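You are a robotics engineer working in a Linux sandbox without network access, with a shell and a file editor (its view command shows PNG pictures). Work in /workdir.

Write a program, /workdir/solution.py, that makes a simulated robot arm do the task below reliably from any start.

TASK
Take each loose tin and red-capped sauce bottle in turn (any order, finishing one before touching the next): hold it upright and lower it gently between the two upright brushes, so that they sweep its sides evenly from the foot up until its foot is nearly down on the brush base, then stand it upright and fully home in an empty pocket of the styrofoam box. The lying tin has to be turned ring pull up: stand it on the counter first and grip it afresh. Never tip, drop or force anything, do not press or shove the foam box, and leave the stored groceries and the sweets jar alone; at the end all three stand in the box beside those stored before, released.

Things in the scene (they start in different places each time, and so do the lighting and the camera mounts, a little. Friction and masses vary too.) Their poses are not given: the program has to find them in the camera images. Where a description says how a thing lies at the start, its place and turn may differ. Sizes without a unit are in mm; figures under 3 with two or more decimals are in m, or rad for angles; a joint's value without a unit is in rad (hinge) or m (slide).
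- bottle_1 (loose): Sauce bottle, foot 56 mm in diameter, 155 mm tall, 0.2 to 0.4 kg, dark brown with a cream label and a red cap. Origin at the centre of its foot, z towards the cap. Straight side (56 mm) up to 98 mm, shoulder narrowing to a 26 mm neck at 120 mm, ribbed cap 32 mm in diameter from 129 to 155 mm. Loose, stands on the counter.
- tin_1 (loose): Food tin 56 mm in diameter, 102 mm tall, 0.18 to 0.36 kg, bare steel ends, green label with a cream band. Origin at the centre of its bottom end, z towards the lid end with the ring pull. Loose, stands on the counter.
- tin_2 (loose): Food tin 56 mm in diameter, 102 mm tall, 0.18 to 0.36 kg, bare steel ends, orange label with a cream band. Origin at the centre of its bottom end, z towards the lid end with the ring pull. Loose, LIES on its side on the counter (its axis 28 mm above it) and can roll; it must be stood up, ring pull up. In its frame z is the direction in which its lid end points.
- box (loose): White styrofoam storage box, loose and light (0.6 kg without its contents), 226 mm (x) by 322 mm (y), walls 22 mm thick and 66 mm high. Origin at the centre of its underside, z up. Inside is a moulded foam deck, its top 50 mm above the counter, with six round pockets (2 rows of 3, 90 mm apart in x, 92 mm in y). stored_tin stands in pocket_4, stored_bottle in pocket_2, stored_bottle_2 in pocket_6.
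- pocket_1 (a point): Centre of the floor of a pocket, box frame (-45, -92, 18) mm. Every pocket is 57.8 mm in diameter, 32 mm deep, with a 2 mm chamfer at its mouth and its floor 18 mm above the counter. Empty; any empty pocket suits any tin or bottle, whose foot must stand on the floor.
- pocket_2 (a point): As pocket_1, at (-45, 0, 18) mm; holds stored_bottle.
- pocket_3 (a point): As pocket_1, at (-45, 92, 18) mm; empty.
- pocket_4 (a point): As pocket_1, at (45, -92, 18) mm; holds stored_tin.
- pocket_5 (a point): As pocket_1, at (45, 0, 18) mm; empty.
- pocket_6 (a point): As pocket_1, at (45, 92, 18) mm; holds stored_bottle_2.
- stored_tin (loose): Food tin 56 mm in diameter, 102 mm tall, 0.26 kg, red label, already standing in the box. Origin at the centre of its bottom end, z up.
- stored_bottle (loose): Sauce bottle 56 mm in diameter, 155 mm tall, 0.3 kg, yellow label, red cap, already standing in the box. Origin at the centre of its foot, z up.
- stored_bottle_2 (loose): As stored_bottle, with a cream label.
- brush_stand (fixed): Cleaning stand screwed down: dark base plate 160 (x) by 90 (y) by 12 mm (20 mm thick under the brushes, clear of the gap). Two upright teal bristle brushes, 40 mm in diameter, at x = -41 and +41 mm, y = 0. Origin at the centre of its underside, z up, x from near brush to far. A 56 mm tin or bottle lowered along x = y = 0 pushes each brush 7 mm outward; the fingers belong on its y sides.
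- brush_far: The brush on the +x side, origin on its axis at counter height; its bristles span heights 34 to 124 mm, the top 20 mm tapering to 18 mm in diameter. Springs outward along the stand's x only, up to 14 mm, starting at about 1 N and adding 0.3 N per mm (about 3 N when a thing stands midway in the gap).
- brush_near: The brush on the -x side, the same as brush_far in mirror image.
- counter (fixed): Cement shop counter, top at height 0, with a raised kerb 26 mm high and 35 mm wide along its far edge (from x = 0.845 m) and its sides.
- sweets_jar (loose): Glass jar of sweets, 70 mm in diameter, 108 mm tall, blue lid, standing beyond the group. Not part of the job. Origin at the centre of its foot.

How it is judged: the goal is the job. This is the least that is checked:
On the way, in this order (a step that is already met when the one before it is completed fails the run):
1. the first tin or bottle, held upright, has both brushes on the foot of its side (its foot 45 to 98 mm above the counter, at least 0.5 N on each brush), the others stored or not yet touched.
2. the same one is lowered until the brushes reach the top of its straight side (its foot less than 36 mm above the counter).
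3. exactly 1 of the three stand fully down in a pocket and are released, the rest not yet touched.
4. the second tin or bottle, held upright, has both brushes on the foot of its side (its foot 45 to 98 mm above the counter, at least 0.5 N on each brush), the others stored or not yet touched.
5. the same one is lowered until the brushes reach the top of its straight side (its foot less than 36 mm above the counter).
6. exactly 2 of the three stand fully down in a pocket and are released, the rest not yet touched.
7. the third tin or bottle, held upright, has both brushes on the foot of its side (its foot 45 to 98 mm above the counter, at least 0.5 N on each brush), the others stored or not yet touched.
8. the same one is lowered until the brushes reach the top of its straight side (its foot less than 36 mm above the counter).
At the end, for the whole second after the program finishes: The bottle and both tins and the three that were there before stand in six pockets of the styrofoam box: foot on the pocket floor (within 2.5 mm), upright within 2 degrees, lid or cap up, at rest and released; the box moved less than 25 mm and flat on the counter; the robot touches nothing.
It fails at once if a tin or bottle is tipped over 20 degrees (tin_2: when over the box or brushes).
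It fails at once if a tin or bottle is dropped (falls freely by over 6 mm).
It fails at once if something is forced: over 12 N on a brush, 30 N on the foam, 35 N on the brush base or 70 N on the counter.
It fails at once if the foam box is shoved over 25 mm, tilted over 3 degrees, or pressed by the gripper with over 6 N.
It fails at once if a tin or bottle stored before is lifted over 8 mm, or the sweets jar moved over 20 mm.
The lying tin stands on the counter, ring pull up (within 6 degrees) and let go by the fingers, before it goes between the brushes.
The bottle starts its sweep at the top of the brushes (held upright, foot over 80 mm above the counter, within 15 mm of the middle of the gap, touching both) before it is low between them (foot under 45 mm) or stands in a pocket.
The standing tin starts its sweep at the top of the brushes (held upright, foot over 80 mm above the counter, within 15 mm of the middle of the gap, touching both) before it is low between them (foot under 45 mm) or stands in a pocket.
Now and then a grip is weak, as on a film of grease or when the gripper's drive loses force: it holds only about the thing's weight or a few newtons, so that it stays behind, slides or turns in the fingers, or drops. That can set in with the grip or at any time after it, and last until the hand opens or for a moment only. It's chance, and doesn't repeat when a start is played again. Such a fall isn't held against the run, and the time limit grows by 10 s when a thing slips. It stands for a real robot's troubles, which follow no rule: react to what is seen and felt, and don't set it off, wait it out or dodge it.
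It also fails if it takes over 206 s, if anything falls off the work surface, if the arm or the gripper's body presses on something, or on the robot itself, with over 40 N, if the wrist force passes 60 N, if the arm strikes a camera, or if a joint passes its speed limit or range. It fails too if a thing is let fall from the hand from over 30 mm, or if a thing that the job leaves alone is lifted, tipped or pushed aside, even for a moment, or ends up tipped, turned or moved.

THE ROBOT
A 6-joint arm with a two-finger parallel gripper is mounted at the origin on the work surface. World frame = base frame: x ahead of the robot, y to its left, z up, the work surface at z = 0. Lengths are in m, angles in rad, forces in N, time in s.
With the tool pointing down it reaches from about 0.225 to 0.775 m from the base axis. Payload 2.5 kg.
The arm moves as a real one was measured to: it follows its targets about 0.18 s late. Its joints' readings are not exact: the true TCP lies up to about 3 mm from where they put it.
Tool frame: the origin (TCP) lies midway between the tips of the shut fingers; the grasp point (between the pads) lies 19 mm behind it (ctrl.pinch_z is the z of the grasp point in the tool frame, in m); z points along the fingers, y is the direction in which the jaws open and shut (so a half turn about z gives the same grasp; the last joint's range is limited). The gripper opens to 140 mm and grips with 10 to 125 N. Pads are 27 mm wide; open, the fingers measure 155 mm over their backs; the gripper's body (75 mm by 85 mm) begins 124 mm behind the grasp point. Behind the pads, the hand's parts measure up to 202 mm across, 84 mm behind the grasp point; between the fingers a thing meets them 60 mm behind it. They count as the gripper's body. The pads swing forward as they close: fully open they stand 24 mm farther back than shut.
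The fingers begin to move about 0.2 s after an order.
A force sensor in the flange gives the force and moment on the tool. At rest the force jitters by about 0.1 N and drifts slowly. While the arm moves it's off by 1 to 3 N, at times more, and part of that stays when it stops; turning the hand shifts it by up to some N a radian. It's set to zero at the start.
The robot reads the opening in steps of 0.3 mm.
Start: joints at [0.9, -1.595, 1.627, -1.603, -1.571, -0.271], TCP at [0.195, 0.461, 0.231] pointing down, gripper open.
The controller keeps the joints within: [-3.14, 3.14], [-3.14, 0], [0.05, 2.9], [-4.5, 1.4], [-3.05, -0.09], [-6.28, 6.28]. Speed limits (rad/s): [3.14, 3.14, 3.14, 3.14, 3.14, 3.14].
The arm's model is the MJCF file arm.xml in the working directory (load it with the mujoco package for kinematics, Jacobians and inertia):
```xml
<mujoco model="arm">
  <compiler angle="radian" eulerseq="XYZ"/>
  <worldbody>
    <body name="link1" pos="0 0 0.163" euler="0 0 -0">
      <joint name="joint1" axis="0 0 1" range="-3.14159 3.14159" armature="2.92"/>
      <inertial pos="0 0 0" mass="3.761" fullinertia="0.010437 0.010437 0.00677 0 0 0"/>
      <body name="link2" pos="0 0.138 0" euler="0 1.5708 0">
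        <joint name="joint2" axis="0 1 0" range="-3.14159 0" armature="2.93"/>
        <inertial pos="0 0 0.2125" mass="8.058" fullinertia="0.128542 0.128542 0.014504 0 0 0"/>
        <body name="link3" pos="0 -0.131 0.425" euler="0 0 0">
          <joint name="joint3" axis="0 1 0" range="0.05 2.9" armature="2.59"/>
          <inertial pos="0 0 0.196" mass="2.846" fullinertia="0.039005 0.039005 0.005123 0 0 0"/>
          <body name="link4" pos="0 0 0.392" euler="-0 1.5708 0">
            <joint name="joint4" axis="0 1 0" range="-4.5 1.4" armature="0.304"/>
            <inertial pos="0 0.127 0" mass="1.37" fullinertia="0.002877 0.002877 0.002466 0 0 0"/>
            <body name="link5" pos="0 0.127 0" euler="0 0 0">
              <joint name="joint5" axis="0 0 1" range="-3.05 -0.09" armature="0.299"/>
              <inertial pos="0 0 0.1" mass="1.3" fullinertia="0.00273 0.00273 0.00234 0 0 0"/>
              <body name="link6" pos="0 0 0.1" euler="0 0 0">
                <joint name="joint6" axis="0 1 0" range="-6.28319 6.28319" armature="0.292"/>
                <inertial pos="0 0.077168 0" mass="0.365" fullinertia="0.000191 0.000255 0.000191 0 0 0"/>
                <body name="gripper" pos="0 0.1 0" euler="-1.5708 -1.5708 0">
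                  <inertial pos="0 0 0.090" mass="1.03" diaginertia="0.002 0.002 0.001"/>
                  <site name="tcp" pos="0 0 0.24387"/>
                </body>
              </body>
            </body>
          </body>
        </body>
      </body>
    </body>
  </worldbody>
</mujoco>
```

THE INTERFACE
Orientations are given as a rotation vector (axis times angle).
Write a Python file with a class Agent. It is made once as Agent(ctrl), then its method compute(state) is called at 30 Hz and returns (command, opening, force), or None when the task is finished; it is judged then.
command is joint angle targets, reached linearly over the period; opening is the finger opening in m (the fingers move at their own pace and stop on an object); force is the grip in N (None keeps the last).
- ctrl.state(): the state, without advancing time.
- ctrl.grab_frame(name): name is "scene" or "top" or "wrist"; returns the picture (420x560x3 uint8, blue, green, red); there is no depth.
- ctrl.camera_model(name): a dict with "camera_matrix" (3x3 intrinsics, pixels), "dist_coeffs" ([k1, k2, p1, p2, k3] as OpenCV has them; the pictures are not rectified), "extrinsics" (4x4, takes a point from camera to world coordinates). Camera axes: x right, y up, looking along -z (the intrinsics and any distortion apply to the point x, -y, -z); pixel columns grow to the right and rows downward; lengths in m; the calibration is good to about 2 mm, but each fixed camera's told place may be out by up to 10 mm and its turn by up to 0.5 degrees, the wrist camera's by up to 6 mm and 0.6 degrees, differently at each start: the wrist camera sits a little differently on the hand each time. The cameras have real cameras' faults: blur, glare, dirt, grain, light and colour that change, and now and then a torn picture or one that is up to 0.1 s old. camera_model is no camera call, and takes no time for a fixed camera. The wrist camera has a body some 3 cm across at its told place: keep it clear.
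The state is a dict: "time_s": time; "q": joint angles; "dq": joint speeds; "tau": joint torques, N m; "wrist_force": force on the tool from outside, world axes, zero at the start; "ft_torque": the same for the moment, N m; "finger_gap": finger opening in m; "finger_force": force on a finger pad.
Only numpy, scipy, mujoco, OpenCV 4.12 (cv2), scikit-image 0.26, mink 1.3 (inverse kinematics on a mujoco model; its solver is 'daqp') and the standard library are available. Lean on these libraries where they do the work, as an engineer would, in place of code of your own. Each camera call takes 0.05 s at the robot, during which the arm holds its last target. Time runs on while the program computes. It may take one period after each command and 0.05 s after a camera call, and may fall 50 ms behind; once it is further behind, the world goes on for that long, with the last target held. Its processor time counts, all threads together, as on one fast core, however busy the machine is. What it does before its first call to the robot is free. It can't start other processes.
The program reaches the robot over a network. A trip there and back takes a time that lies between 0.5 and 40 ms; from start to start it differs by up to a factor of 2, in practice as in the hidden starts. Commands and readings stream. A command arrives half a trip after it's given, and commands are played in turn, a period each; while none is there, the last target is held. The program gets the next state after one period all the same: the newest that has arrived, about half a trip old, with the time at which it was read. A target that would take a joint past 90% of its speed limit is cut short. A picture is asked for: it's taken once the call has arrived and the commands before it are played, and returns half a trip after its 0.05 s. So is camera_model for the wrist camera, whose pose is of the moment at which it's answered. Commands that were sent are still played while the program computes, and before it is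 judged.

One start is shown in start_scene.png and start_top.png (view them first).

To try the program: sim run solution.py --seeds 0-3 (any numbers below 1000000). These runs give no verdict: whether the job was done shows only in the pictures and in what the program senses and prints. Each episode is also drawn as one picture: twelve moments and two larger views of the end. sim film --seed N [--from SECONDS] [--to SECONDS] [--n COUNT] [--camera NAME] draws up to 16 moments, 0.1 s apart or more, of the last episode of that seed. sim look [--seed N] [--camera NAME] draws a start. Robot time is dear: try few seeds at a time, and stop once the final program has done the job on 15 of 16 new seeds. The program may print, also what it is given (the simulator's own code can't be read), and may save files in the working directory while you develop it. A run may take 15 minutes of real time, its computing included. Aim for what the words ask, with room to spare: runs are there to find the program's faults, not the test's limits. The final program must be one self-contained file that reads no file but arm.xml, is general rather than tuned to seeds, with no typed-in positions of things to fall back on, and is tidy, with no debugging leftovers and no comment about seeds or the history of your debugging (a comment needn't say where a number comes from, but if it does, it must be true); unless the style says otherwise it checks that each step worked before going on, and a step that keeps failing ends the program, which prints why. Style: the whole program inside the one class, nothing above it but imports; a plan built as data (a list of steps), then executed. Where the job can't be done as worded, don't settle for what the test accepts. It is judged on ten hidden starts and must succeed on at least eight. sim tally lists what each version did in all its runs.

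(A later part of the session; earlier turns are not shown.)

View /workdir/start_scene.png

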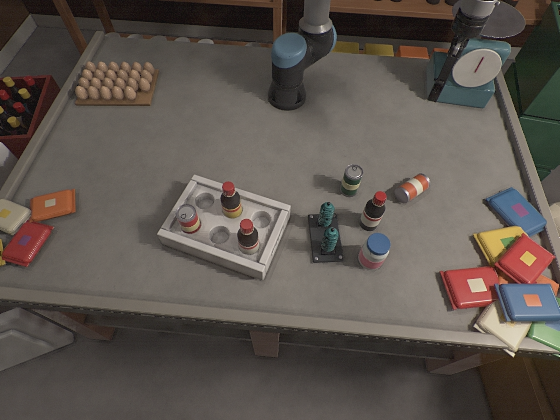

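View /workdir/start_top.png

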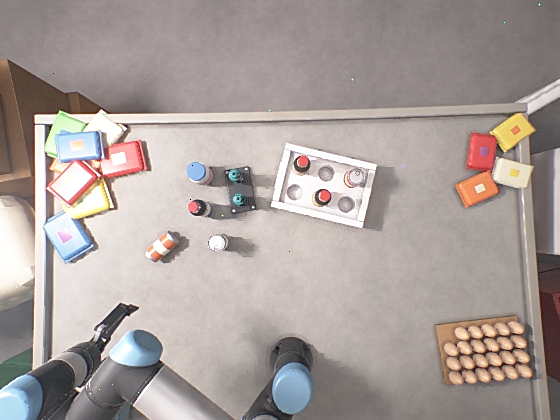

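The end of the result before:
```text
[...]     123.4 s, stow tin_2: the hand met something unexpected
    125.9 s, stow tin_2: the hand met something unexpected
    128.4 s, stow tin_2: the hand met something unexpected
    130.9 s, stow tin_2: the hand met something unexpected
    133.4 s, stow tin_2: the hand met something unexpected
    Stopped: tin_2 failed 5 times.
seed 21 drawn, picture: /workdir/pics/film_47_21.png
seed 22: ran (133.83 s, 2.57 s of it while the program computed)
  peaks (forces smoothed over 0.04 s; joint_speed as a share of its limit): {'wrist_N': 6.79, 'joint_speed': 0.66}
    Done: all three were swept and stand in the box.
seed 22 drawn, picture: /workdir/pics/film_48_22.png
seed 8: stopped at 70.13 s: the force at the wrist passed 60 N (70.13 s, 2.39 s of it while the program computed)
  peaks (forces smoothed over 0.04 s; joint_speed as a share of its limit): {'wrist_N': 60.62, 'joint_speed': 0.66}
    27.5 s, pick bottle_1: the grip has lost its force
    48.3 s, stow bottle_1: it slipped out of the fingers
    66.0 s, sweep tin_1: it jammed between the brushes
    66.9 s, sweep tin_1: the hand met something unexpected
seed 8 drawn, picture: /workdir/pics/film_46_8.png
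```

```bash
cd /workdir && tail -62 dev/runs/s21.txt | cut -c1-150; cat dev/fl.py; cat dev/mk.py; ls -lt dev/runs | head
```

View /workdir/pics/film_47_21.png

View /workdir/pics/film_46_8.png

```text
  69.1    inhand [  0.4   0.5 -24.7] 0.0 -> [  0.4   0.5 -24.7] 0.0 like 0.92
  69.1 stow tin_1 [459.  145.4 212.3   1.1  -0. ]
  71.8    inhand [  0.4   0.5 -24.7] 0.0 -> [  0.4   0.5 -24.7] 0.0 like 0.89
  71.8    fit box [25] [ 510.6 -344.2    0. ] yaw -28.9 share 0.71 col 0.39
  75.2    feel False foot 43.0 moved [  0.   0. -12.] Fmax [1.1 1.1 1. ] Mend [-0.14, -0.27, 0.01]
  75.3    inhand [  0.4   0.5 -24.7] 0.0 -> [  0.4   0.5 -24.7] 0.0 like 0.91
  76.7    feel False foot 23.0 moved [  0.   0. -20.] Fmax [1.6 1.3 1. ] Mend [-0.17, -0.3, -0.01]
  77.8    feel True foot 18.5 moved [ 0.1  0.  -4.5] Fmax [1.3 1.1 7. ] Mend [0.32, 0.2, -0.02]
  78.0 release [ 514.2 -240.6   75.8    1.1   -0. ]
  78.4 check_stowed tin_1 [ 514.2 -240.6   75.8    1.1   -0. ]
  79.4    fit tin_1 [27] [ 513.7 -241.5   14. ] yaw 0.0 share 0.86 col 0.13
  79.4 stand_up tin_2 [ 514.6 -241.1  152.3    1.1    0. ]
  82.2    fit tin_2 [28] [535.  493.1  28. ] yaw -68.6 share 0.61 col 0.89
  82.2    ring 0.002
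  84.7    fit tin_2 [29] [573.9 399.3  28. ] yaw 111.5 share 0.81 col 0.93
  84.7    ring 0.217
  86.3    fit tin_2 [30] [572. 400.  28.] yaw 111.3 share 0.79 col 0.93
  87.7 close_on tin_2 [555.2 443.   14.5 -68.7 -40. ]
  88.7    fit tin_2 [31] [571.5 399.8  28.3] yaw 111.3 share 0.71 col 0.90
  89.6    inhand [-18.8   0.7 -33.3] -50.0 -> [-18.8   0.7 -33.3] -50.0 like 0.99
  89.6 set_down [555.2 443.   26.5 -68.7 -40. ]
  93.3    inhand [-18.8   0.7 -33.3] -50.0 -> [-18.8   0.7 -33.3] -50.0 like 0.77
  95.1    feel False foot 5.0 moved [  0.   0. -15.] Fmax [0.5 0.7 0.7] Mend [-0.01, -0.01, -0.01]
  95.9    feel True foot 1.9 moved [ 0.   0.1 -3.1] Fmax [1.2 0.5 5.9] Mend [1.17, 0.71, 0.34]
  96.0 release [468.6 460.1  48.1 -68.7  50. ]
  97.1 pick tin_2 [490.9 403.   99.5 -68.7  50. ]
  99.9    fit tin_2 [34] [473.2 445.2   0. ] yaw 0.0 share 0.79 col 0.38
  99.9    ring 0.386
 101.2 close_on tin_2 [473.2 445.2  57.3   1.1   0. ]
 102.2    fit tin_2 [35] [473.8 444.9   0.5] yaw -0.0 share 0.81 col 0.46
 103.1    inhand [  0.3   0.5 -24.7] -0.0 -> [  0.3   0.5 -24.7] -0.0 like 0.99
 103.1 sweep tin_2 [473.2 445.2  69.3   1.1   0. ]
 105.7    inhand [  0.3   0.5 -24.7] -0.0 -> [  0.3   0.5 -24.7] -0.0 like 0.91
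 108.8    feel False foot 120.0 moved [ 0.  0. -9.] Fmax [0.7 0.7 0.6] Mend [0.01, 0.0, 0.0]
 113.6    feel False foot 20.0 moved [  -0.4   -0.  -100. ] Fmax [1.1 1.2 5.2] Mend [0.03, 0.05, -0.01]
 113.7    inhand [  0.3   0.5 -24.7] -0.0 -> [  0.2   0.5 -24.2] -0.6 like 0.90
 116.3    inhand [  0.3   0.5 -24.7] -0.0 -> [  0.3   0.5 -24.7] -0.0 like 0.90
 116.3 stow tin_2 [459.  145.4 212.3   1.1   0. ]
 119.8    inhand [  0.3   0.5 -24.7] -0.0 -> [  0.3   0.5 -24.7] -0.0 like 0.87
 119.8    fit box [40] [ 508.2 -342.1    0. ] yaw -29.2 share 0.78 col 0.23
 122.2    feel True foot 50.0 moved [-0.  0. -5.] Fmax [1.  0.9 5.1] Mend [0.24, 0.15, 0.01]
 123.4 !! stow the hand met something unexpected
 123.4 recover tin_2 [ 425.9 -402.6  102.7    1.1   -0. ]
 124.6    inhand [  0.3   0.5 -24.7] -0.0 -> [  0.3   0.5 -24.7] -0.0 like 0.88
 124.6 set_down [ 425.9 -402.6  102.7    1.1   -0. ]
 125.9 !! set_down the hand met something unexpected
 125.9 !! recover the hand met something unexpected
 125.9 recover tin_2 [ 428.  -405.7  102.3    1.1   -0.2]
 127.1    inhand [  0.3   0.5 -24.7] -0.0 -> [  0.3   0.5 -24.7] 0.0 like 0.87
 127.1 set_down [ 428.  -405.7  102.3    1.1   -0.2]
 128.4 !! set_down the hand met something unexpected
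 128.4 !! recover the hand met something unexpected
 128.4 recover tin_2 [ 430.1 -408.9  102.3    1.1   -0.5]
 129.6    inhand [  0.3   0.5 -24.7] -0.0 -> [  0.3   0.5 -24.7] 0.0 like 0.86
 129.6 set_down [ 430.1 -408.9  102.3    1.1   -0.5]
 130.9 !! set_down the hand met something unexpected
 130.9 !! recover the hand met something unexpected
 130.9 recover tin_2 [ 432.2 -412.1  102.4    1.1   -0.7]
 132.1    inhand [  0.3   0.5 -24.7] -0.0 -> [  0.3   0.5 -24.7] -0.0 like 0.86
 132.1 set_down [ 432.2 -412.1  102.4    1.1   -0.7]
 133.4 !! set_down the hand met something unexpected
 133.4 !! recover the hand met something unexpected
import sys,pickle,numpy as np
np.set_printoptions(precision=2,suppress=True,linewidth=200)
D=pickle.load(open(f'dev/runs/s{sys.argv[1]}.pk','rb')); k=int(sys.argv[4]) if len(sys.argv)>4 else 1
for t,F,M,g,ff,h,q in [l for l in D['L'] if float(sys.argv[2])<=l[0]<=float(sys.argv[3])][::k]: print('%.2f'%t,F,M,'gap %.1f ff %.1f'%(g*1000,ff),h[:3]*1000)
base=open('/workdir/dev/dbg.py').read()
open('/workdir/dev/injA.py','w').write(base+'''
Dbg=Agent
class Agent(Dbg):
    errs=[(5.5,0),(4.5,0),(-5.5,0),(-2,-4),(0,0),(-2,1.5)]
    def feel_into(s,foot,yaw,depth):
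        e=s.errs.pop(0) if s.errs else (0,0); s.p('   feel True INJECT',e)
        return (yield from super().feel_into(foot+[e[0]/1000,e[1]/1000,0],yaw,depth))
''')
T='''
Dbg=Agent
class Agent(Dbg):
    todo=%s
    left=0
    def compute(s,st):
        r=super().compute(st)
        if r and s.held and s.todo:
            name,cond,n=s.todo[0]; p=s.held_pose(); z=p[2,3]; lean=s.lean(p); swept=name in s.swept
            dg=np.linalg.norm(p[:2,3]-s.gap_point(0)[:2]); db=np.linalg.norm(p[:2,3]-s.things['box'].pose[:2,3])
            if s.held==name and eval(cond): s.todo.pop(0); s.left=n; s.g=st['finger_gap']+.006; s.p('!! INJECT',cond,p[:3,3]*1000)
        if r and s.left: s.left-=1; return r[0],s.g,r[2]
        return r
'''
open('/workdir/dev/injB.py','w').write(base+T%'''[('tin_1','swept and db<.13 and z<.0801',8),('tin_2','lean<.8',10)]''')
open('/workdir/dev/injC.py','w').write(base+T%'''[('bottle_1','swept and db<.13 and z<.0801',3),('tin_1','dg<.01 and z<.07',3),('tin_2','lean<1.0',3)]''')
total 97404
-rw-r--r-- 1 agent agent     317 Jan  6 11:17 out22.txt
-rw-r--r-- 1 agent agent     595 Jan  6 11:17 out21.txt
-rw-r--r-- 1 agent agent 5415453 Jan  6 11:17 s22.pk
-rw-r--r-- 1 agent agent    7269 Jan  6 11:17 s22.txt
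-rw-r--r-- 1 agent agent 5724684 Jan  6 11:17 s21.pk
-rw-r--r-- 1 agent agent    7883 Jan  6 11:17 s21.txt
-rw-r--r-- 1 agent agent     317 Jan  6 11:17 out20.txt
-rw-r--r-- 1 agent agent 5431073 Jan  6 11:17 s20.pk
-rw-r--r-- 1 agent agent    7235 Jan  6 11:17 s20.txt
```

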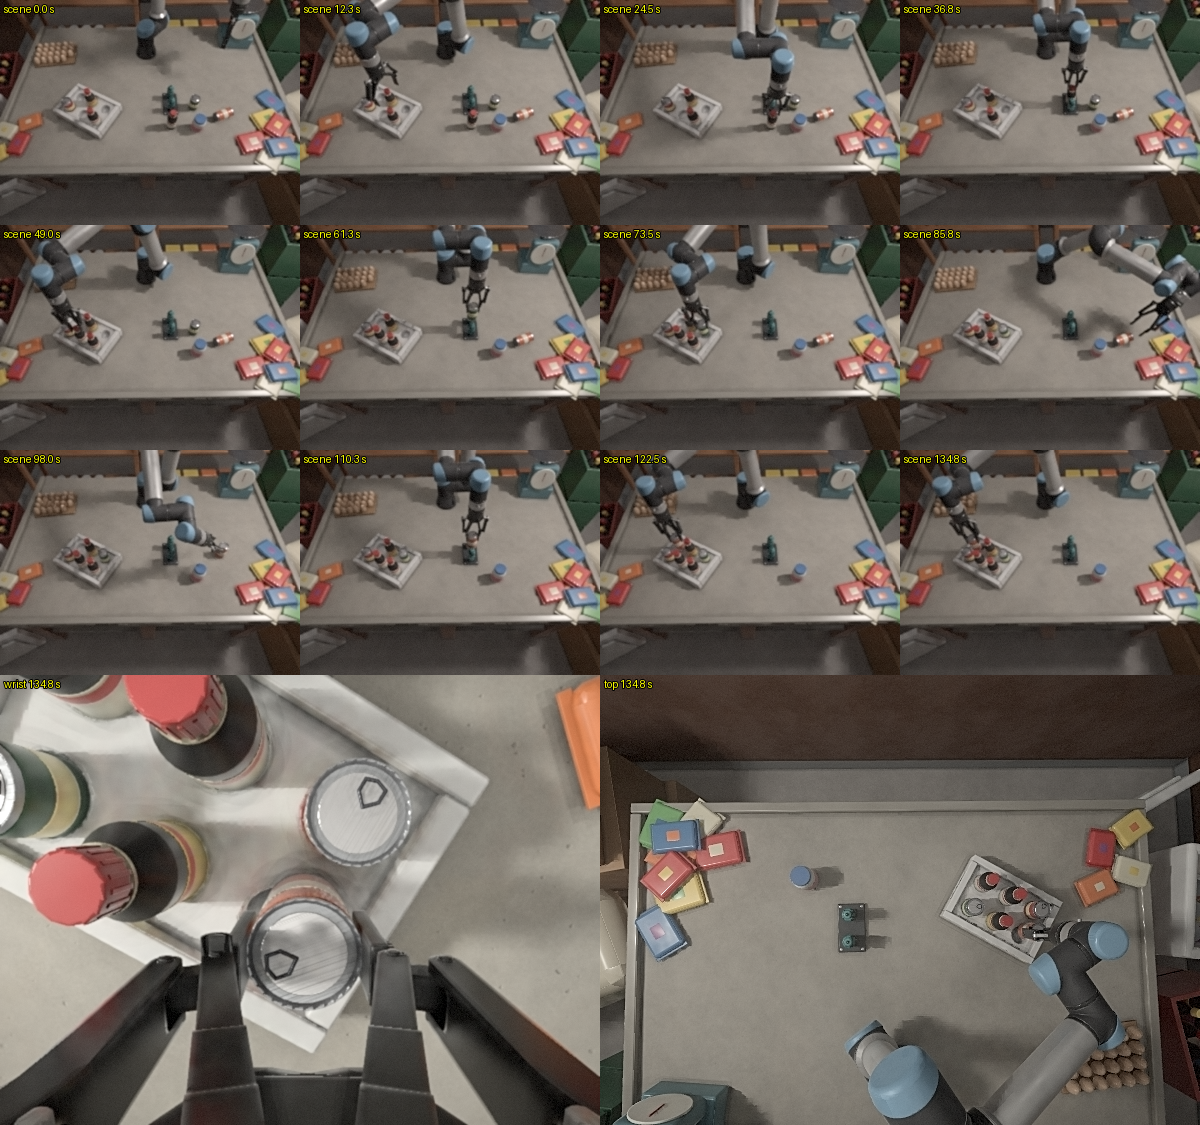

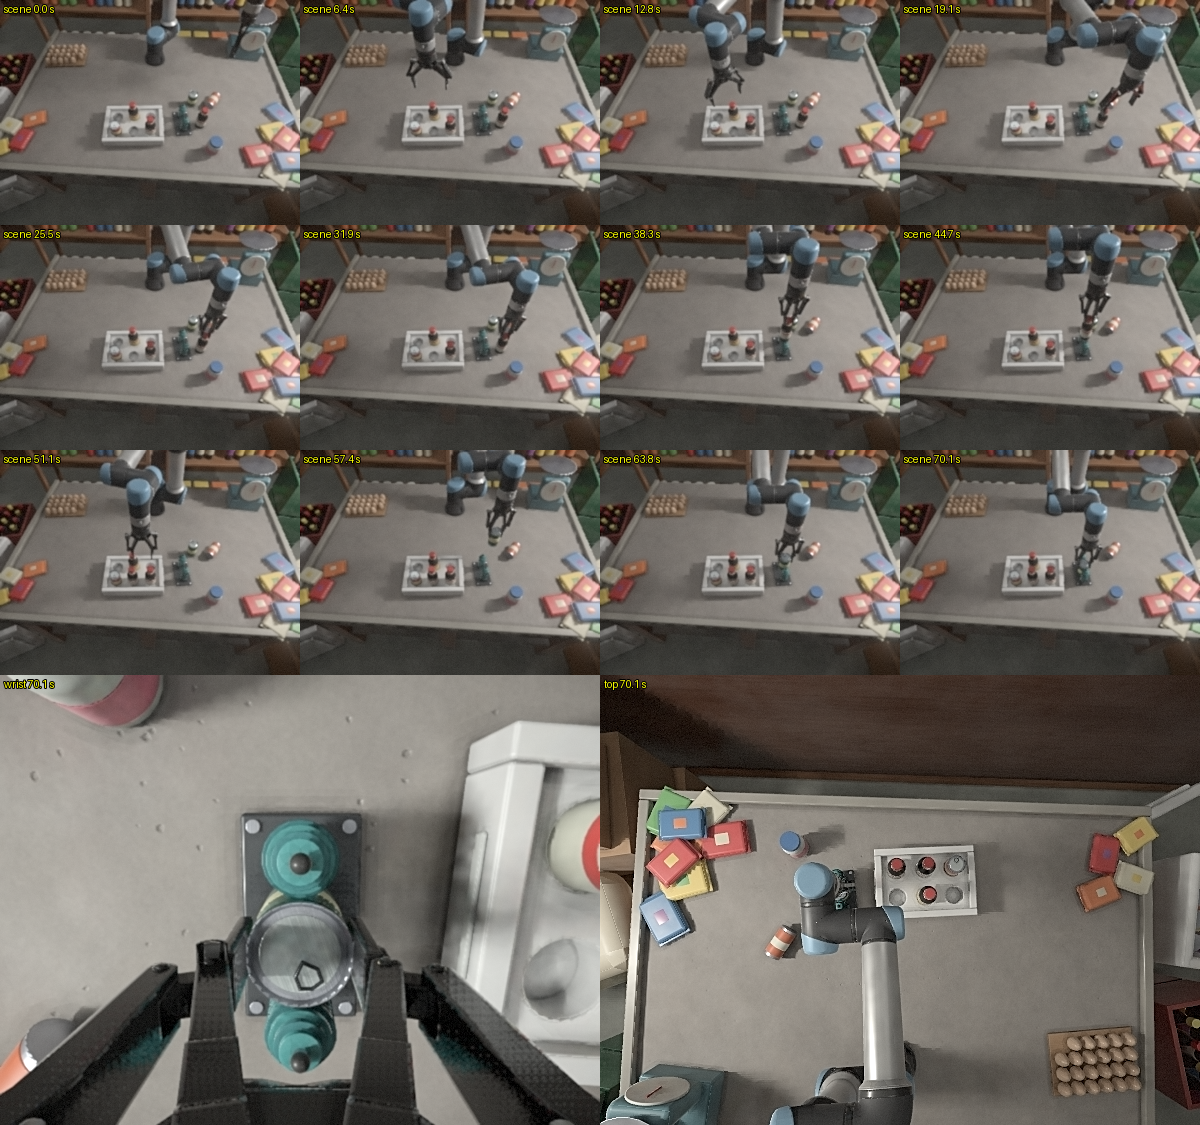

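```bash
cd /workdir && python dev/fl.py 21 121.0 126.2 1; head -30 dev/runs/s21.txt | grep -E "box|MOUNT"; grep "fit box" dev/runs/s21.txt; cat dev/runs/out8.txt; ls -lt dev/runs | head -14
```

```text
121.02 [ 0.63 -1.29 -1.76] [0.04 0.04 0.03] gap 54.0 ff 60.1 [ 424.72 -401.34  112.3 ]
121.05 [ 0.81 -1.48 -1.84] [0.04 0.03 0.02] gap 54.0 ff 60.1 [ 424.72 -401.34  112.3 ]
121.08 [ 0.61 -1.29 -1.52] [0.06 0.05 0.03] gap 54.0 ff 60.1 [ 424.72 -401.34  112.3 ]
121.12 [ 0.65 -1.56 -1.76] [0.02 0.04 0.03] gap 54.0 ff 60.1 [ 424.72 -401.34  112.3 ]
121.15 [ 0.8  -1.36 -1.45] [0.02 0.04 0.02] gap 54.0 ff 60.1 [ 424.72 -401.34  112.3 ]
121.18 [ 0.27 -0.94 -1.89] [0.03 0.05 0.01] gap 54.0 ff 60.1 [ 424.72 -401.34  112.3 ]
121.22 [ 0.83 -1.18 -1.57] [0.04 0.04 0.03] gap 54.0 ff 60.1 [ 424.72 -401.34  112.3 ]
121.25 [ 0.7  -1.14 -1.6 ] [0.04 0.05 0.04] gap 54.0 ff 60.1 [ 424.72 -401.34  112.06]
121.28 [ 0.56 -1.25 -1.6 ] [0.02 0.05 0.01] gap 54.0 ff 60.1 [ 424.72 -401.34  111.83]
121.32 [ 0.59 -0.91 -1.61] [0.03 0.04 0.03] gap 54.0 ff 60.1 [ 424.72 -401.34  111.6 ]
121.35 [ 0.64 -0.99 -1.39] [0.03 0.03 0.02] gap 54.0 ff 60.1 [ 424.72 -401.34  111.36]
121.38 [ 0.68 -1.24 -1.62] [0.04 0.05 0.02] gap 54.0 ff 60.1 [ 424.72 -401.34  111.13]
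121.42 [ 0.5  -1.13 -1.22] [0.04 0.04 0.02] gap 54.0 ff 60.1 [ 424.72 -401.34  110.9 ]
121.45 [ 0.85 -1.11 -1.07] [0.03 0.04 0.03] gap 54.0 ff 60.1 [ 424.72 -401.34  110.66]
121.48 [ 0.81 -1.14 -1.5 ] [0.03 0.06 0.03] gap 54.0 ff 60.1 [ 424.72 -401.34  110.43]
121.52 [ 0.44 -1.33 -1.79] [0.05 0.06 0.03] gap 54.0 ff 60.1 [ 424.72 -401.34  110.2 ]
121.55 [ 0.32 -1.02 -1.41] [0.06 0.06 0.04] gap 54.0 ff 60.1 [ 424.72 -401.34  109.96]
121.58 [ 0.45 -1.45 -1.73] [0.04 0.04 0.04] gap 54.0 ff 60.1 [ 424.72 -401.34  109.73]
121.62 [ 0.41 -2.05 -1.63] [0.06 0.04 0.04] gap 54.0 ff 60.1 [ 424.72 -401.34  109.5 ]
121.65 [ 0.57 -2.07 -1.85] [0.04 0.05 0.02] gap 54.0 ff 60.1 [ 424.72 -401.34  109.26]
121.68 [ 0.45 -1.57 -2.18] [0.03 0.04 0.03] gap 54.0 ff 60.1 [ 424.72 -401.34  109.03]
121.72 [ 0.59 -1.58 -2.15] [0.04 0.04 0.02] gap 54.0 ff 60.1 [ 424.72 -401.34  108.8 ]
121.75 [ 0.56 -1.21 -1.87] [0.05 0.02 0.05] gap 54.0 ff 60.1 [ 424.72 -401.34  108.56]
121.78 [ 0.5  -1.2  -1.54] [0.04 0.04 0.01] gap 54.0 ff 60.1 [ 424.72 -401.34  108.33]
121.82 [ 0.87 -1.29 -1.5 ] [0.02 0.04 0.02] gap 54.0 ff 60.1 [ 424.72 -401.34  108.1 ]
121.85 [ 0.42 -1.35 -1.88] [0.04 0.04 0.04] gap 54.0 ff 60.1 [ 424.72 -401.34  107.86]
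121.88 [ 0.01 -1.28 -1.64] [0.02 0.05 0.03] gap 54.0 ff 60.1 [ 424.72 -401.34  107.63]
121.92 [ 0.29 -1.1  -1.85] [0.03 0.04 0.02] gap 54.0 ff 60.1 [ 424.72 -401.34  107.4 ]
121.95 [ 0.58 -1.17 -1.91] [0.02 0.03 0.01] gap 54.0 ff 60.1 [ 424.72 -401.34  107.16]
121.98 [ 0.54 -0.96 -1.78] [0.03 0.03 0.02] gap 54.0 ff 60.1 [ 424.72 -401.34  106.93]
122.02 [ 0.32 -1.04 -1.49] [0.03 0.02 0.02] gap 54.0 ff 60.1 [ 424.72 -401.34  106.7 ]
122.05 [ 0.43 -0.81 -2.2 ] [0.03 0.03 0.03] gap 54.0 ff 60.1 [ 424.72 -401.34  106.46]
122.08 [ 0.06 -1.3  -0.79] [0.05 0.07 0.03] gap 54.0 ff 60.1 [ 424.72 -401.34  106.23]
122.12 [-0.4  -0.57  1.28] [0.15 0.17 0.05] gap 54.0 ff 60.0 [ 424.72 -401.34  106.  ]
122.15 [-0.26 -0.47  3.5 ] [0.28 0.2  0.04] gap 54.0 ff 60.2 [ 424.7  -401.33  107.25]
122.18 [-0.97 -0.39  6.02] [0.38 0.32 0.04] gap 54.0 ff 60.4 [ 424.7  -401.33  107.25]
122.22 [-1.05  0.36  7.78] [0.6  0.41 0.03] gap 54.0 ff 60.5 [ 424.7  -401.33  107.25]
122.25 [-0.84  0.14  6.37] [0.52 0.34 0.04] gap 54.0 ff 60.6 [ 424.7  -401.33  107.25]
122.28 [-0.39 -0.18  5.16] [0.37 0.26 0.05] gap 54.0 ff 60.6 [ 424.7  -401.33  107.25]
122.32 [-0.41 -0.53  3.95] [0.27 0.16 0.03] gap 54.0 ff 60.7 [ 424.7  -401.33  107.25]
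122.35 [-0.23 -0.63  3.33] [0.17 0.1  0.02] gap 54.0 ff 60.7 [ 424.7  -401.33  107.25]
122.38 [ 0.04 -0.94  2.85] [0.1  0.05 0.02] gap 54.0 ff 60.6 [ 424.7  -401.33  107.25]
122.42 [ 0.02 -0.97  2.6 ] [0.05 0.04 0.04] gap 54.0 ff 60.6 [ 424.7  -401.33  107.25]
122.45 [ 0.32 -1.1   2.4 ] [0.03 0.01 0.01] gap 54.0 ff 60.6 [ 424.7  -401.33  107.25]
122.48 [ 0.45 -1.1   2.  ] [ 0.   -0.02  0.03] gap 54.0 ff 60.5 [ 424.65 -401.32  107.43]
122.52 [ 0.31 -1.16  1.89] [-0.03 -0.03  0.02] gap 54.0 ff 60.5 [ 424.82 -401.47  107.2 ]
122.55 [ 0.32 -1.06  2.04] [-0.06 -0.04  0.02] gap 54.0 ff 60.5 [ 425.02 -401.68  106.38]
122.58 [ 0.43 -0.94  1.61] [-0.07 -0.05  0.02] gap 54.0 ff 60.5 [ 425.36 -402.03  105.02]
122.62 [ 0.19 -1.06  1.74] [0.02 0.   0.03] gap 54.0 ff 60.5 [ 425.69 -402.38  103.65]
122.65 [-0.39  0.18  4.51] [0.43 0.25 0.04] gap 54.0 ff 60.4 [ 425.9  -402.59  102.83]
122.68 [-1.59  1.52 10.35] [0.9  0.61 0.03] gap 54.0 ff 60.7 [ 425.94 -402.63  102.66]
122.72 [-2.07  1.36 18.61] [0.9  0.67 0.05] gap 54.0 ff 61.7 [ 425.94 -402.63  102.66]
122.75 [-2.6   2.57 25.79] [1.19 0.92 0.05] gap 54.0 ff 62.3 [ 425.94 -402.63  102.66]
122.78 [-4.26  3.73 31.23] [1.44 1.   0.05] gap 54.0 ff 62.8 [ 425.94 -402.63  102.66]
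122.82 [-3.89  5.48 35.57] [1.82 1.16 0.02] gap 54.0 ff 63.1 [ 425.94 -402.63  102.66]
122.85 [-4.35  6.   38.43] [1.96 1.19 0.05] gap 54.0 ff 63.4 [ 425.94 -402.63  102.66]
122.88 [-4.24  5.34 39.85] [1.81 1.16 0.05] gap 54.0 ff 63.5 [ 425.94 -402.63  102.66]
122.92 [-4.16  5.88 40.65] [1.88 1.23 0.05] gap 54.0 ff 63.6 [ 425.94 -402.63  102.66]
122.95 [-4.13  6.12 41.84] [1.9  1.26 0.04] gap 54.0 ff 63.6 [ 425.94 -402.63  102.66]
122.98 [-4.5   7.07 43.33] [2.25 1.44 0.03] gap 54.0 ff 63.6 [ 425.94 -402.63  102.66]
123.02 [-4.9   7.25 43.97] [2.36 1.57 0.05] gap 54.0 ff 63.7 [ 425.94 -402.63  102.66]
123.05 [-5.08  7.44 44.34] [2.46 1.63 0.04] gap 54.0 ff 63.7 [ 425.94 -402.63  102.66]
123.08 [-4.55  6.13 43.29] [2.04 1.37 0.04] gap 54.0 ff 63.8 [ 425.94 -402.63  102.66]
123.12 [-4.76  6.56 44.  ] [2.22 1.47 0.06] gap 54.0 ff 63.8 [ 425.94 -402.63  102.66]
123.15 [-4.86  6.97 44.24] [2.26 1.51 0.05] gap 54.0 ff 63.8 [ 425.94 -402.63  102.66]
123.18 [-4.87  6.92 44.33] [2.28 1.53 0.05] gap 54.0 ff 63.8 [ 425.94 -402.63  102.66]
123.22 [-4.85  6.75 44.62] [2.31 1.54 0.05] gap 54.0 ff 63.8 [ 425.94 -402.63  102.66]
123.25 [-4.59  7.22 44.5 ] [2.29 1.54 0.06] gap 54.0 ff 63.8 [ 425.94 -402.63  102.66]
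123.28 [-4.84  6.95 44.62] [2.32 1.56 0.06] gap 54.0 ff 63.8 [ 425.94 -402.63  102.66]
123.32 [-4.78  7.1  44.51] [2.31 1.55 0.06] gap 54.0 ff 63.8 [ 425.94 -402.63  102.66]
123.35 [-5.02  6.99 44.65] [2.32 1.57 0.05] gap 54.0 ff 63.8 [ 425.94 -402.63  102.66]
123.38 [-4.9   7.06 44.56] [2.33 1.56 0.04] gap 54.0 ff 63.8 [ 425.94 -402.63  102.66]
123.42 [-4.74  6.83 44.35] [2.33 1.55 0.06] gap 54.0 ff 63.8 [ 425.94 -402.63  102.66]
123.45 [-4.94  7.21 44.79] [2.32 1.56 0.04] gap 54.0 ff 63.8 [ 425.94 -402.63  102.66]
123.48 [-5.07  7.26 44.38] [2.32 1.56 0.03] gap 54.0 ff 63.8 [ 425.94 -402.63  102.66]
123.52 [-5.05  6.91 44.39] [2.32 1.56 0.04] gap 54.0 ff 63.8 [ 425.94 -402.63  102.66]
123.55 [-4.88  6.84 44.76] [2.32 1.58 0.04] gap 54.0 ff 63.8 [ 425.94 -402.63  102.66]
123.58 [-4.84  7.17 44.3 ] [2.34 1.55 0.04] gap 54.0 ff 63.8 [ 425.94 -402.63  102.66]
123.62 [-5.03  7.04 44.81] [2.31 1.56 0.05] gap 54.0 ff 63.8 [ 425.94 -402.63  102.66]
123.65 [-5.14  7.12 44.7 ] [2.33 1.57 0.04] gap 54.0 ff 63.8 [ 425.94 -402.63  102.66]
123.68 [-5.24  7.04 44.78] [2.31 1.56 0.03] gap 54.0 ff 63.8 [ 425.94 -402.63  102.66]
123.72 [-4.84  7.16 44.65] [2.35 1.56 0.04] gap 54.0 ff 63.8 [ 425.94 -402.63  102.66]
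123.75 [-5.02  6.99 44.68] [2.33 1.57 0.07] gap 54.0 ff 63.8 [ 425.94 -402.63  102.66]
123.78 [-4.75  7.02 44.79] [2.33 1.56 0.05] gap 54.0 ff 63.8 [ 425.94 -402.63  102.66]
123.82 [-5.27  7.05 44.42] [2.32 1.56 0.06] gap 54.0 ff 63.8 [ 425.94 -402.63  102.66]
123.85 [-4.8   7.02 44.53] [2.31 1.56 0.03] gap 54.0 ff 63.8 [ 425.94 -402.63  102.66]
123.88 [-4.66  7.24 44.72] [2.33 1.55 0.06] gap 54.0 ff 63.8 [ 425.94 -402.63  102.66]
123.92 [-4.95  7.01 44.68] [2.33 1.56 0.03] gap 54.0 ff 63.8 [ 425.94 -402.63  102.66]
123.95 [-4.87  6.94 44.47] [2.33 1.56 0.03] gap 54.0 ff 63.8 [ 425.94 -402.63  102.66]
123.98 [-4.91  6.91 44.8 ] [2.34 1.55 0.04] gap 54.0 ff 63.8 [ 425.94 -402.63  102.66]
124.02 [-5.1   6.92 44.62] [2.33 1.57 0.04] gap 54.0 ff 63.8 [ 425.94 -402.63  102.66]
124.05 [-4.47  6.89 44.44] [2.32 1.55 0.04] gap 54.0 ff 63.8 [ 425.94 -402.63  102.66]
124.08 [-5.13  6.95 44.92] [2.34 1.57 0.06] gap 54.0 ff 63.8 [ 425.94 -402.63  102.66]
124.12 [-4.81  6.95 44.61] [2.32 1.56 0.06] gap 54.0 ff 63.8 [ 425.94 -402.63  102.66]
124.15 [-4.8   7.13 44.62] [2.34 1.57 0.06] gap 54.0 ff 63.8 [ 425.94 -402.63  102.66]
124.18 [-5.21  7.35 44.69] [2.33 1.56 0.04] gap 54.0 ff 63.8 [ 425.94 -402.63  102.66]
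124.22 [-5.21  7.   44.47] [2.31 1.55 0.05] gap 54.0 ff 63.8 [ 425.94 -402.63  102.66]
124.25 [-5.09  7.11 44.73] [2.33 1.57 0.04] gap 54.0 ff 63.8 [ 425.94 -402.63  102.66]
124.28 [-5.01  6.91 44.88] [2.34 1.57 0.06] gap 54.0 ff 63.8 [ 425.94 -402.63  102.66]
124.32 [-4.88  7.13 44.74] [2.32 1.55 0.05] gap 54.0 ff 63.8 [ 425.94 -402.63  102.66]
124.35 [-5.07  7.04 44.39] [2.32 1.56 0.05] gap 54.0 ff 63.8 [ 425.94 -402.63  102.66]
124.38 [-4.81  7.16 44.54] [2.33 1.55 0.05] gap 54.0 ff 63.8 [ 425.94 -402.63  102.66]
124.42 [-4.88  7.08 44.69] [2.32 1.57 0.05] gap 54.0 ff 63.8 [ 425.94 -402.63  102.66]
124.45 [-4.76  7.12 44.65] [2.33 1.56 0.03] gap 54.0 ff 63.8 [ 425.94 -402.63  102.66]
124.48 [-4.61  7.39 44.43] [2.32 1.57 0.05] gap 54.0 ff 63.8 [ 425.94 -402.63  102.66]
124.52 [-4.56  7.   44.3 ] [2.33 1.57 0.05] gap 54.0 ff 63.8 [ 425.94 -402.63  102.66]
124.55 [-4.74  7.16 44.7 ] [2.31 1.58 0.05] gap 54.0 ff 63.8 [ 425.94 -402.63  102.66]
124.58 [-4.94  7.06 44.5 ] [2.33 1.56 0.04] gap 54.0 ff 63.8 [ 425.94 -402.63  102.76]
124.85 [-4.85  7.08 44.76] [2.33 1.57 0.06] gap 54.0 ff 63.8 [ 425.94 -402.63  103.4 ]
124.88 [-4.87  6.97 44.68] [2.33 1.54 0.05] gap 54.0 ff 63.8 [ 425.94 -402.63  104.92]
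124.92 [-4.49  7.08 43.6 ] [2.21 1.49 0.05] gap 54.0 ff 63.8 [ 425.94 -402.63  107.5 ]
124.95 [-4.07  6.05 40.29] [1.83 1.25 0.05] gap 54.0 ff 63.8 [ 425.94 -402.63  111.16]
124.98 [-1.75  3.15 31.8 ] [0.88 0.63 0.03] gap 54.0 ff 63.2 [ 425.94 -402.63  115.77]
125.02 [ 1.45 -2.29 16.14] [-1.04 -0.56  0.03] gap 54.0 ff 61.8 [ 427.04 -404.2   106.82]
125.05 [ 1.43 -2.17  3.24] [-0.5  -0.28  0.03] gap 54.0 ff 60.5 [ 427.21 -404.47  106.01]
125.08 [ 0.29 -0.09 -3.45] [0.2  0.15 0.02] gap 54.0 ff 60.0 [ 427.51 -404.93  104.66]
125.12 [ 0.76 -0.39 -1.72] [0.07 0.04 0.01] gap 54.0 ff 60.0 [ 427.8  -405.39  103.32]
125.15 [ 0.43 -0.96 -1.56] [0.02 0.02 0.01] gap 54.0 ff 60.0 [ 427.97 -405.66  102.51]
125.18 [ 0.   -0.47 -1.22] [0.05 0.04 0.02] gap 54.0 ff 60.0 [ 428.01 -405.72  102.34]
125.22 [-1.12  1.23 16.08] [0.46 0.45 0.05] gap 54.0 ff 61.6 [ 428.01 -405.72  102.34]
125.25 [-1.61  1.7  24.9 ] [0.75 0.67 0.05] gap 54.0 ff 62.2 [ 428.01 -405.72  102.34]
125.28 [-2.5   2.96 32.21] [1.16 0.98 0.05] gap 54.0 ff 62.8 [ 428.01 -405.72  102.34]
125.32 [-3.27  4.02 36.82] [1.48 1.18 0.04] gap 54.0 ff 63.1 [ 428.01 -405.72  102.34]
125.35 [-3.62  5.   40.34] [1.69 1.32 0.04] gap 54.0 ff 63.3 [ 428.01 -405.72  102.34]
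125.38 [-3.99  5.39 42.96] [1.84 1.43 0.06] gap 54.0 ff 63.5 [ 428.01 -405.72  102.34]
125.42 [-4.19  5.7  44.44] [1.94 1.49 0.04] gap 54.0 ff 63.6 [ 428.01 -405.72  102.34]
125.45 [-4.1   5.93 45.7 ] [2.01 1.54 0.04] gap 54.0 ff 63.7 [ 428.01 -405.72  102.34]
125.48 [-3.97  6.75 46.86] [2.16 1.63 0.05] gap 54.0 ff 63.9 [ 428.01 -405.72  102.34]
125.52 [-4.98  7.31 48.05] [2.49 1.84 0.05] gap 54.0 ff 64.0 [ 428.01 -405.72  102.34]
125.55 [-5.22  7.62 48.53] [2.62 1.94 0.04] gap 54.0 ff 64.1 [ 428.01 -405.72  102.34]
125.58 [-5.77  8.02 48.91] [2.69 2.01 0.05] gap 54.0 ff 64.2 [ 428.01 -405.72  102.34]
125.62 [-4.87  6.65 47.81] [2.33 1.75 0.04] gap 54.0 ff 64.2 [ 428.01 -405.72  102.34]
125.65 [-5.04  6.67 48.58] [2.46 1.84 0.06] gap 54.0 ff 64.2 [ 428.01 -405.72  102.34]
125.68 [-5.33  7.01 48.42] [2.48 1.86 0.05] gap 54.0 ff 64.2 [ 428.01 -405.72  102.34]
125.72 [-5.47  7.01 48.61] [2.52 1.88 0.04] gap 54.0 ff 64.2 [ 428.01 -405.72  102.34]
125.75 [-5.42  7.   48.84] [2.54 1.87 0.05] gap 54.0 ff 64.2 [ 428.01 -405.72  102.34]
125.78 [-4.83  7.36 48.63] [2.54 1.9  0.03] gap 54.0 ff 64.2 [ 428.01 -405.72  102.34]
125.82 [-5.34  7.16 48.98] [2.53 1.89 0.05] gap 54.0 ff 64.2 [ 428.01 -405.72  102.34]
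125.85 [-5.59  7.37 48.9 ] [2.55 1.93 0.06] gap 54.0 ff 64.2 [ 428.01 -405.72  102.34]
125.88 [-5.31  7.2  49.14] [2.55 1.9  0.07] gap 54.0 ff 64.2 [ 428.01 -405.72  102.34]
125.92 [-5.1   7.19 49.12] [2.55 1.91 0.05] gap 54.0 ff 64.2 [ 428.01 -405.72  102.34]
125.95 [-5.34  7.18 49.05] [2.57 1.91 0.05] gap 54.0 ff 64.2 [ 428.01 -405.72  102.34]
125.98 [-5.53  6.91 48.77] [2.55 1.91 0.07] gap 54.0 ff 64.2 [ 428.01 -405.72  102.34]
126.02 [-5.38  6.98 48.88] [2.56 1.89 0.06] gap 54.0 ff 64.2 [ 428.01 -405.72  102.34]
126.05 [-5.17  7.35 48.77] [2.56 1.92 0.05] gap 54.0 ff 64.2 [ 428.01 -405.72  102.34]
126.08 [-5.31  6.91 49.05] [2.56 1.92 0.05] gap 54.0 ff 64.2 [ 428.01 -405.72  102.34]
126.12 [-5.48  7.15 49.03] [2.56 1.9  0.06] gap 54.0 ff 64.2 [ 428.01 -405.72  102.34]
126.15 [-5.5   7.18 48.96] [2.56 1.9  0.05] gap 54.0 ff 64.2 [ 428.01 -405.72  102.34]
126.18 [-5.33  7.13 48.83] [2.58 1.9  0.05] gap 54.0 ff 64.2 [ 428.01 -405.72  102.34]
   0.0 locate box [194.6 460.6 231.2  67.1   0. ]
   5.7    fit box [2] [ 508.8 -341.     0. ] yaw -29.0 share 0.81 col 0.60
   5.7 calibrate box [ 574.3 -364.9  260.   150.9    0. ]
   6.6    fit box [3] [ 508.7 -340.8    0. ] yaw -29.1 share 0.76 col 0.57
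   8.8    fit box [4] [ 512.4 -342.4    0. ] yaw -29.2 share 0.85 col 0.48
  12.3    fit box [5] [ 506.6 -344.2    0. ] yaw -29.1 share 0.77 col 0.62
  14.6    fit box [6] [ 508.3 -340.8    0. ] yaw -29.2 share 0.76 col 0.63
  14.6    fit box [3, 4, 5, 6] [ 509.1 -343.3   -0.1] yaw -29.1 share 0.78 col 0.62
  14.6    MOUNT [-0.1 -1.   0.9] [-0.16, 0.28, 0.05]
   5.7    fit box [2] [ 508.8 -341.     0. ] yaw -29.0 share 0.81 col 0.60
   6.6    fit box [3] [ 508.7 -340.8    0. ] yaw -29.1 share 0.76 col 0.57
   8.8    fit box [4] [ 512.4 -342.4    0. ] yaw -29.2 share 0.85 col 0.48
  12.3    fit box [5] [ 506.6 -344.2    0. ] yaw -29.1 share 0.77 col 0.62
  14.6    fit box [6] [ 508.3 -340.8    0. ] yaw -29.2 share 0.76 col 0.63
  14.6    fit box [3, 4, 5, 6] [ 509.1 -343.3   -0.1] yaw -29.1 share 0.78 col 0.62
  42.4    fit box [16] [ 508.4 -344.7    0. ] yaw -29.1 share 0.79 col 0.56
  71.8    fit box [25] [ 510.6 -344.2    0. ] yaw -28.9 share 0.71 col 0.39
 119.8    fit box [40] [ 508.2 -342.1    0. ] yaw -29.2 share 0.78 col 0.23
seed 8: stopped at 70.13 s: the force at the wrist passed 60 N (70.13 s, 2.39 s of it while the program computed)
  peaks (forces smoothed over 0.04 s; joint_speed as a share of its limit): {'wrist_N': 60.62, 'joint_speed': 0.66}
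  printed:
    27.5 s, pick bottle_1: the grip has lost its force
    48.3 s, stow bottle_1: it slipped out of the fingers
    66.0 s, sweep tin_1: it jammed between the brushes
    66.9 s, sweep tin_1: the hand met something unexpected
seed 8 drawn, picture: /workdir/pics/film_46_8.png
1 run
total 97404
-rw-r--r-- 1 agent agent     317 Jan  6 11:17 out22.txt
-rw-r--r-- 1 agent agent     595 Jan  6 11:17 out21.txt
-rw-r--r-- 1 agent agent 5415453 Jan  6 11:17 s22.pk
-rw-r--r-- 1 agent agent    7269 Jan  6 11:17 s22.txt
-rw-r--r-- 1 agent agent 5724684 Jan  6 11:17 s21.pk
-rw-r--r-- 1 agent agent    7883 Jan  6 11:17 s21.txt
-rw-r--r-- 1 agent agent     317 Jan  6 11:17 out20.txt
-rw-r--r-- 1 agent agent 5431073 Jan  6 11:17 s20.pk
-rw-r--r-- 1 agent agent    7235 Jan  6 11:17 s20.txt
-rw-r--r-- 1 agent agent     524 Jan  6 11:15 out8.txt
-rw-r--r-- 1 agent agent    4258 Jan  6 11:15 0.4741.txt
-rw-r--r-- 1 agent agent     483 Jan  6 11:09 out3.txt
-rw-r--r-- 1 agent agent 7377925 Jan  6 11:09 s3.pk
```

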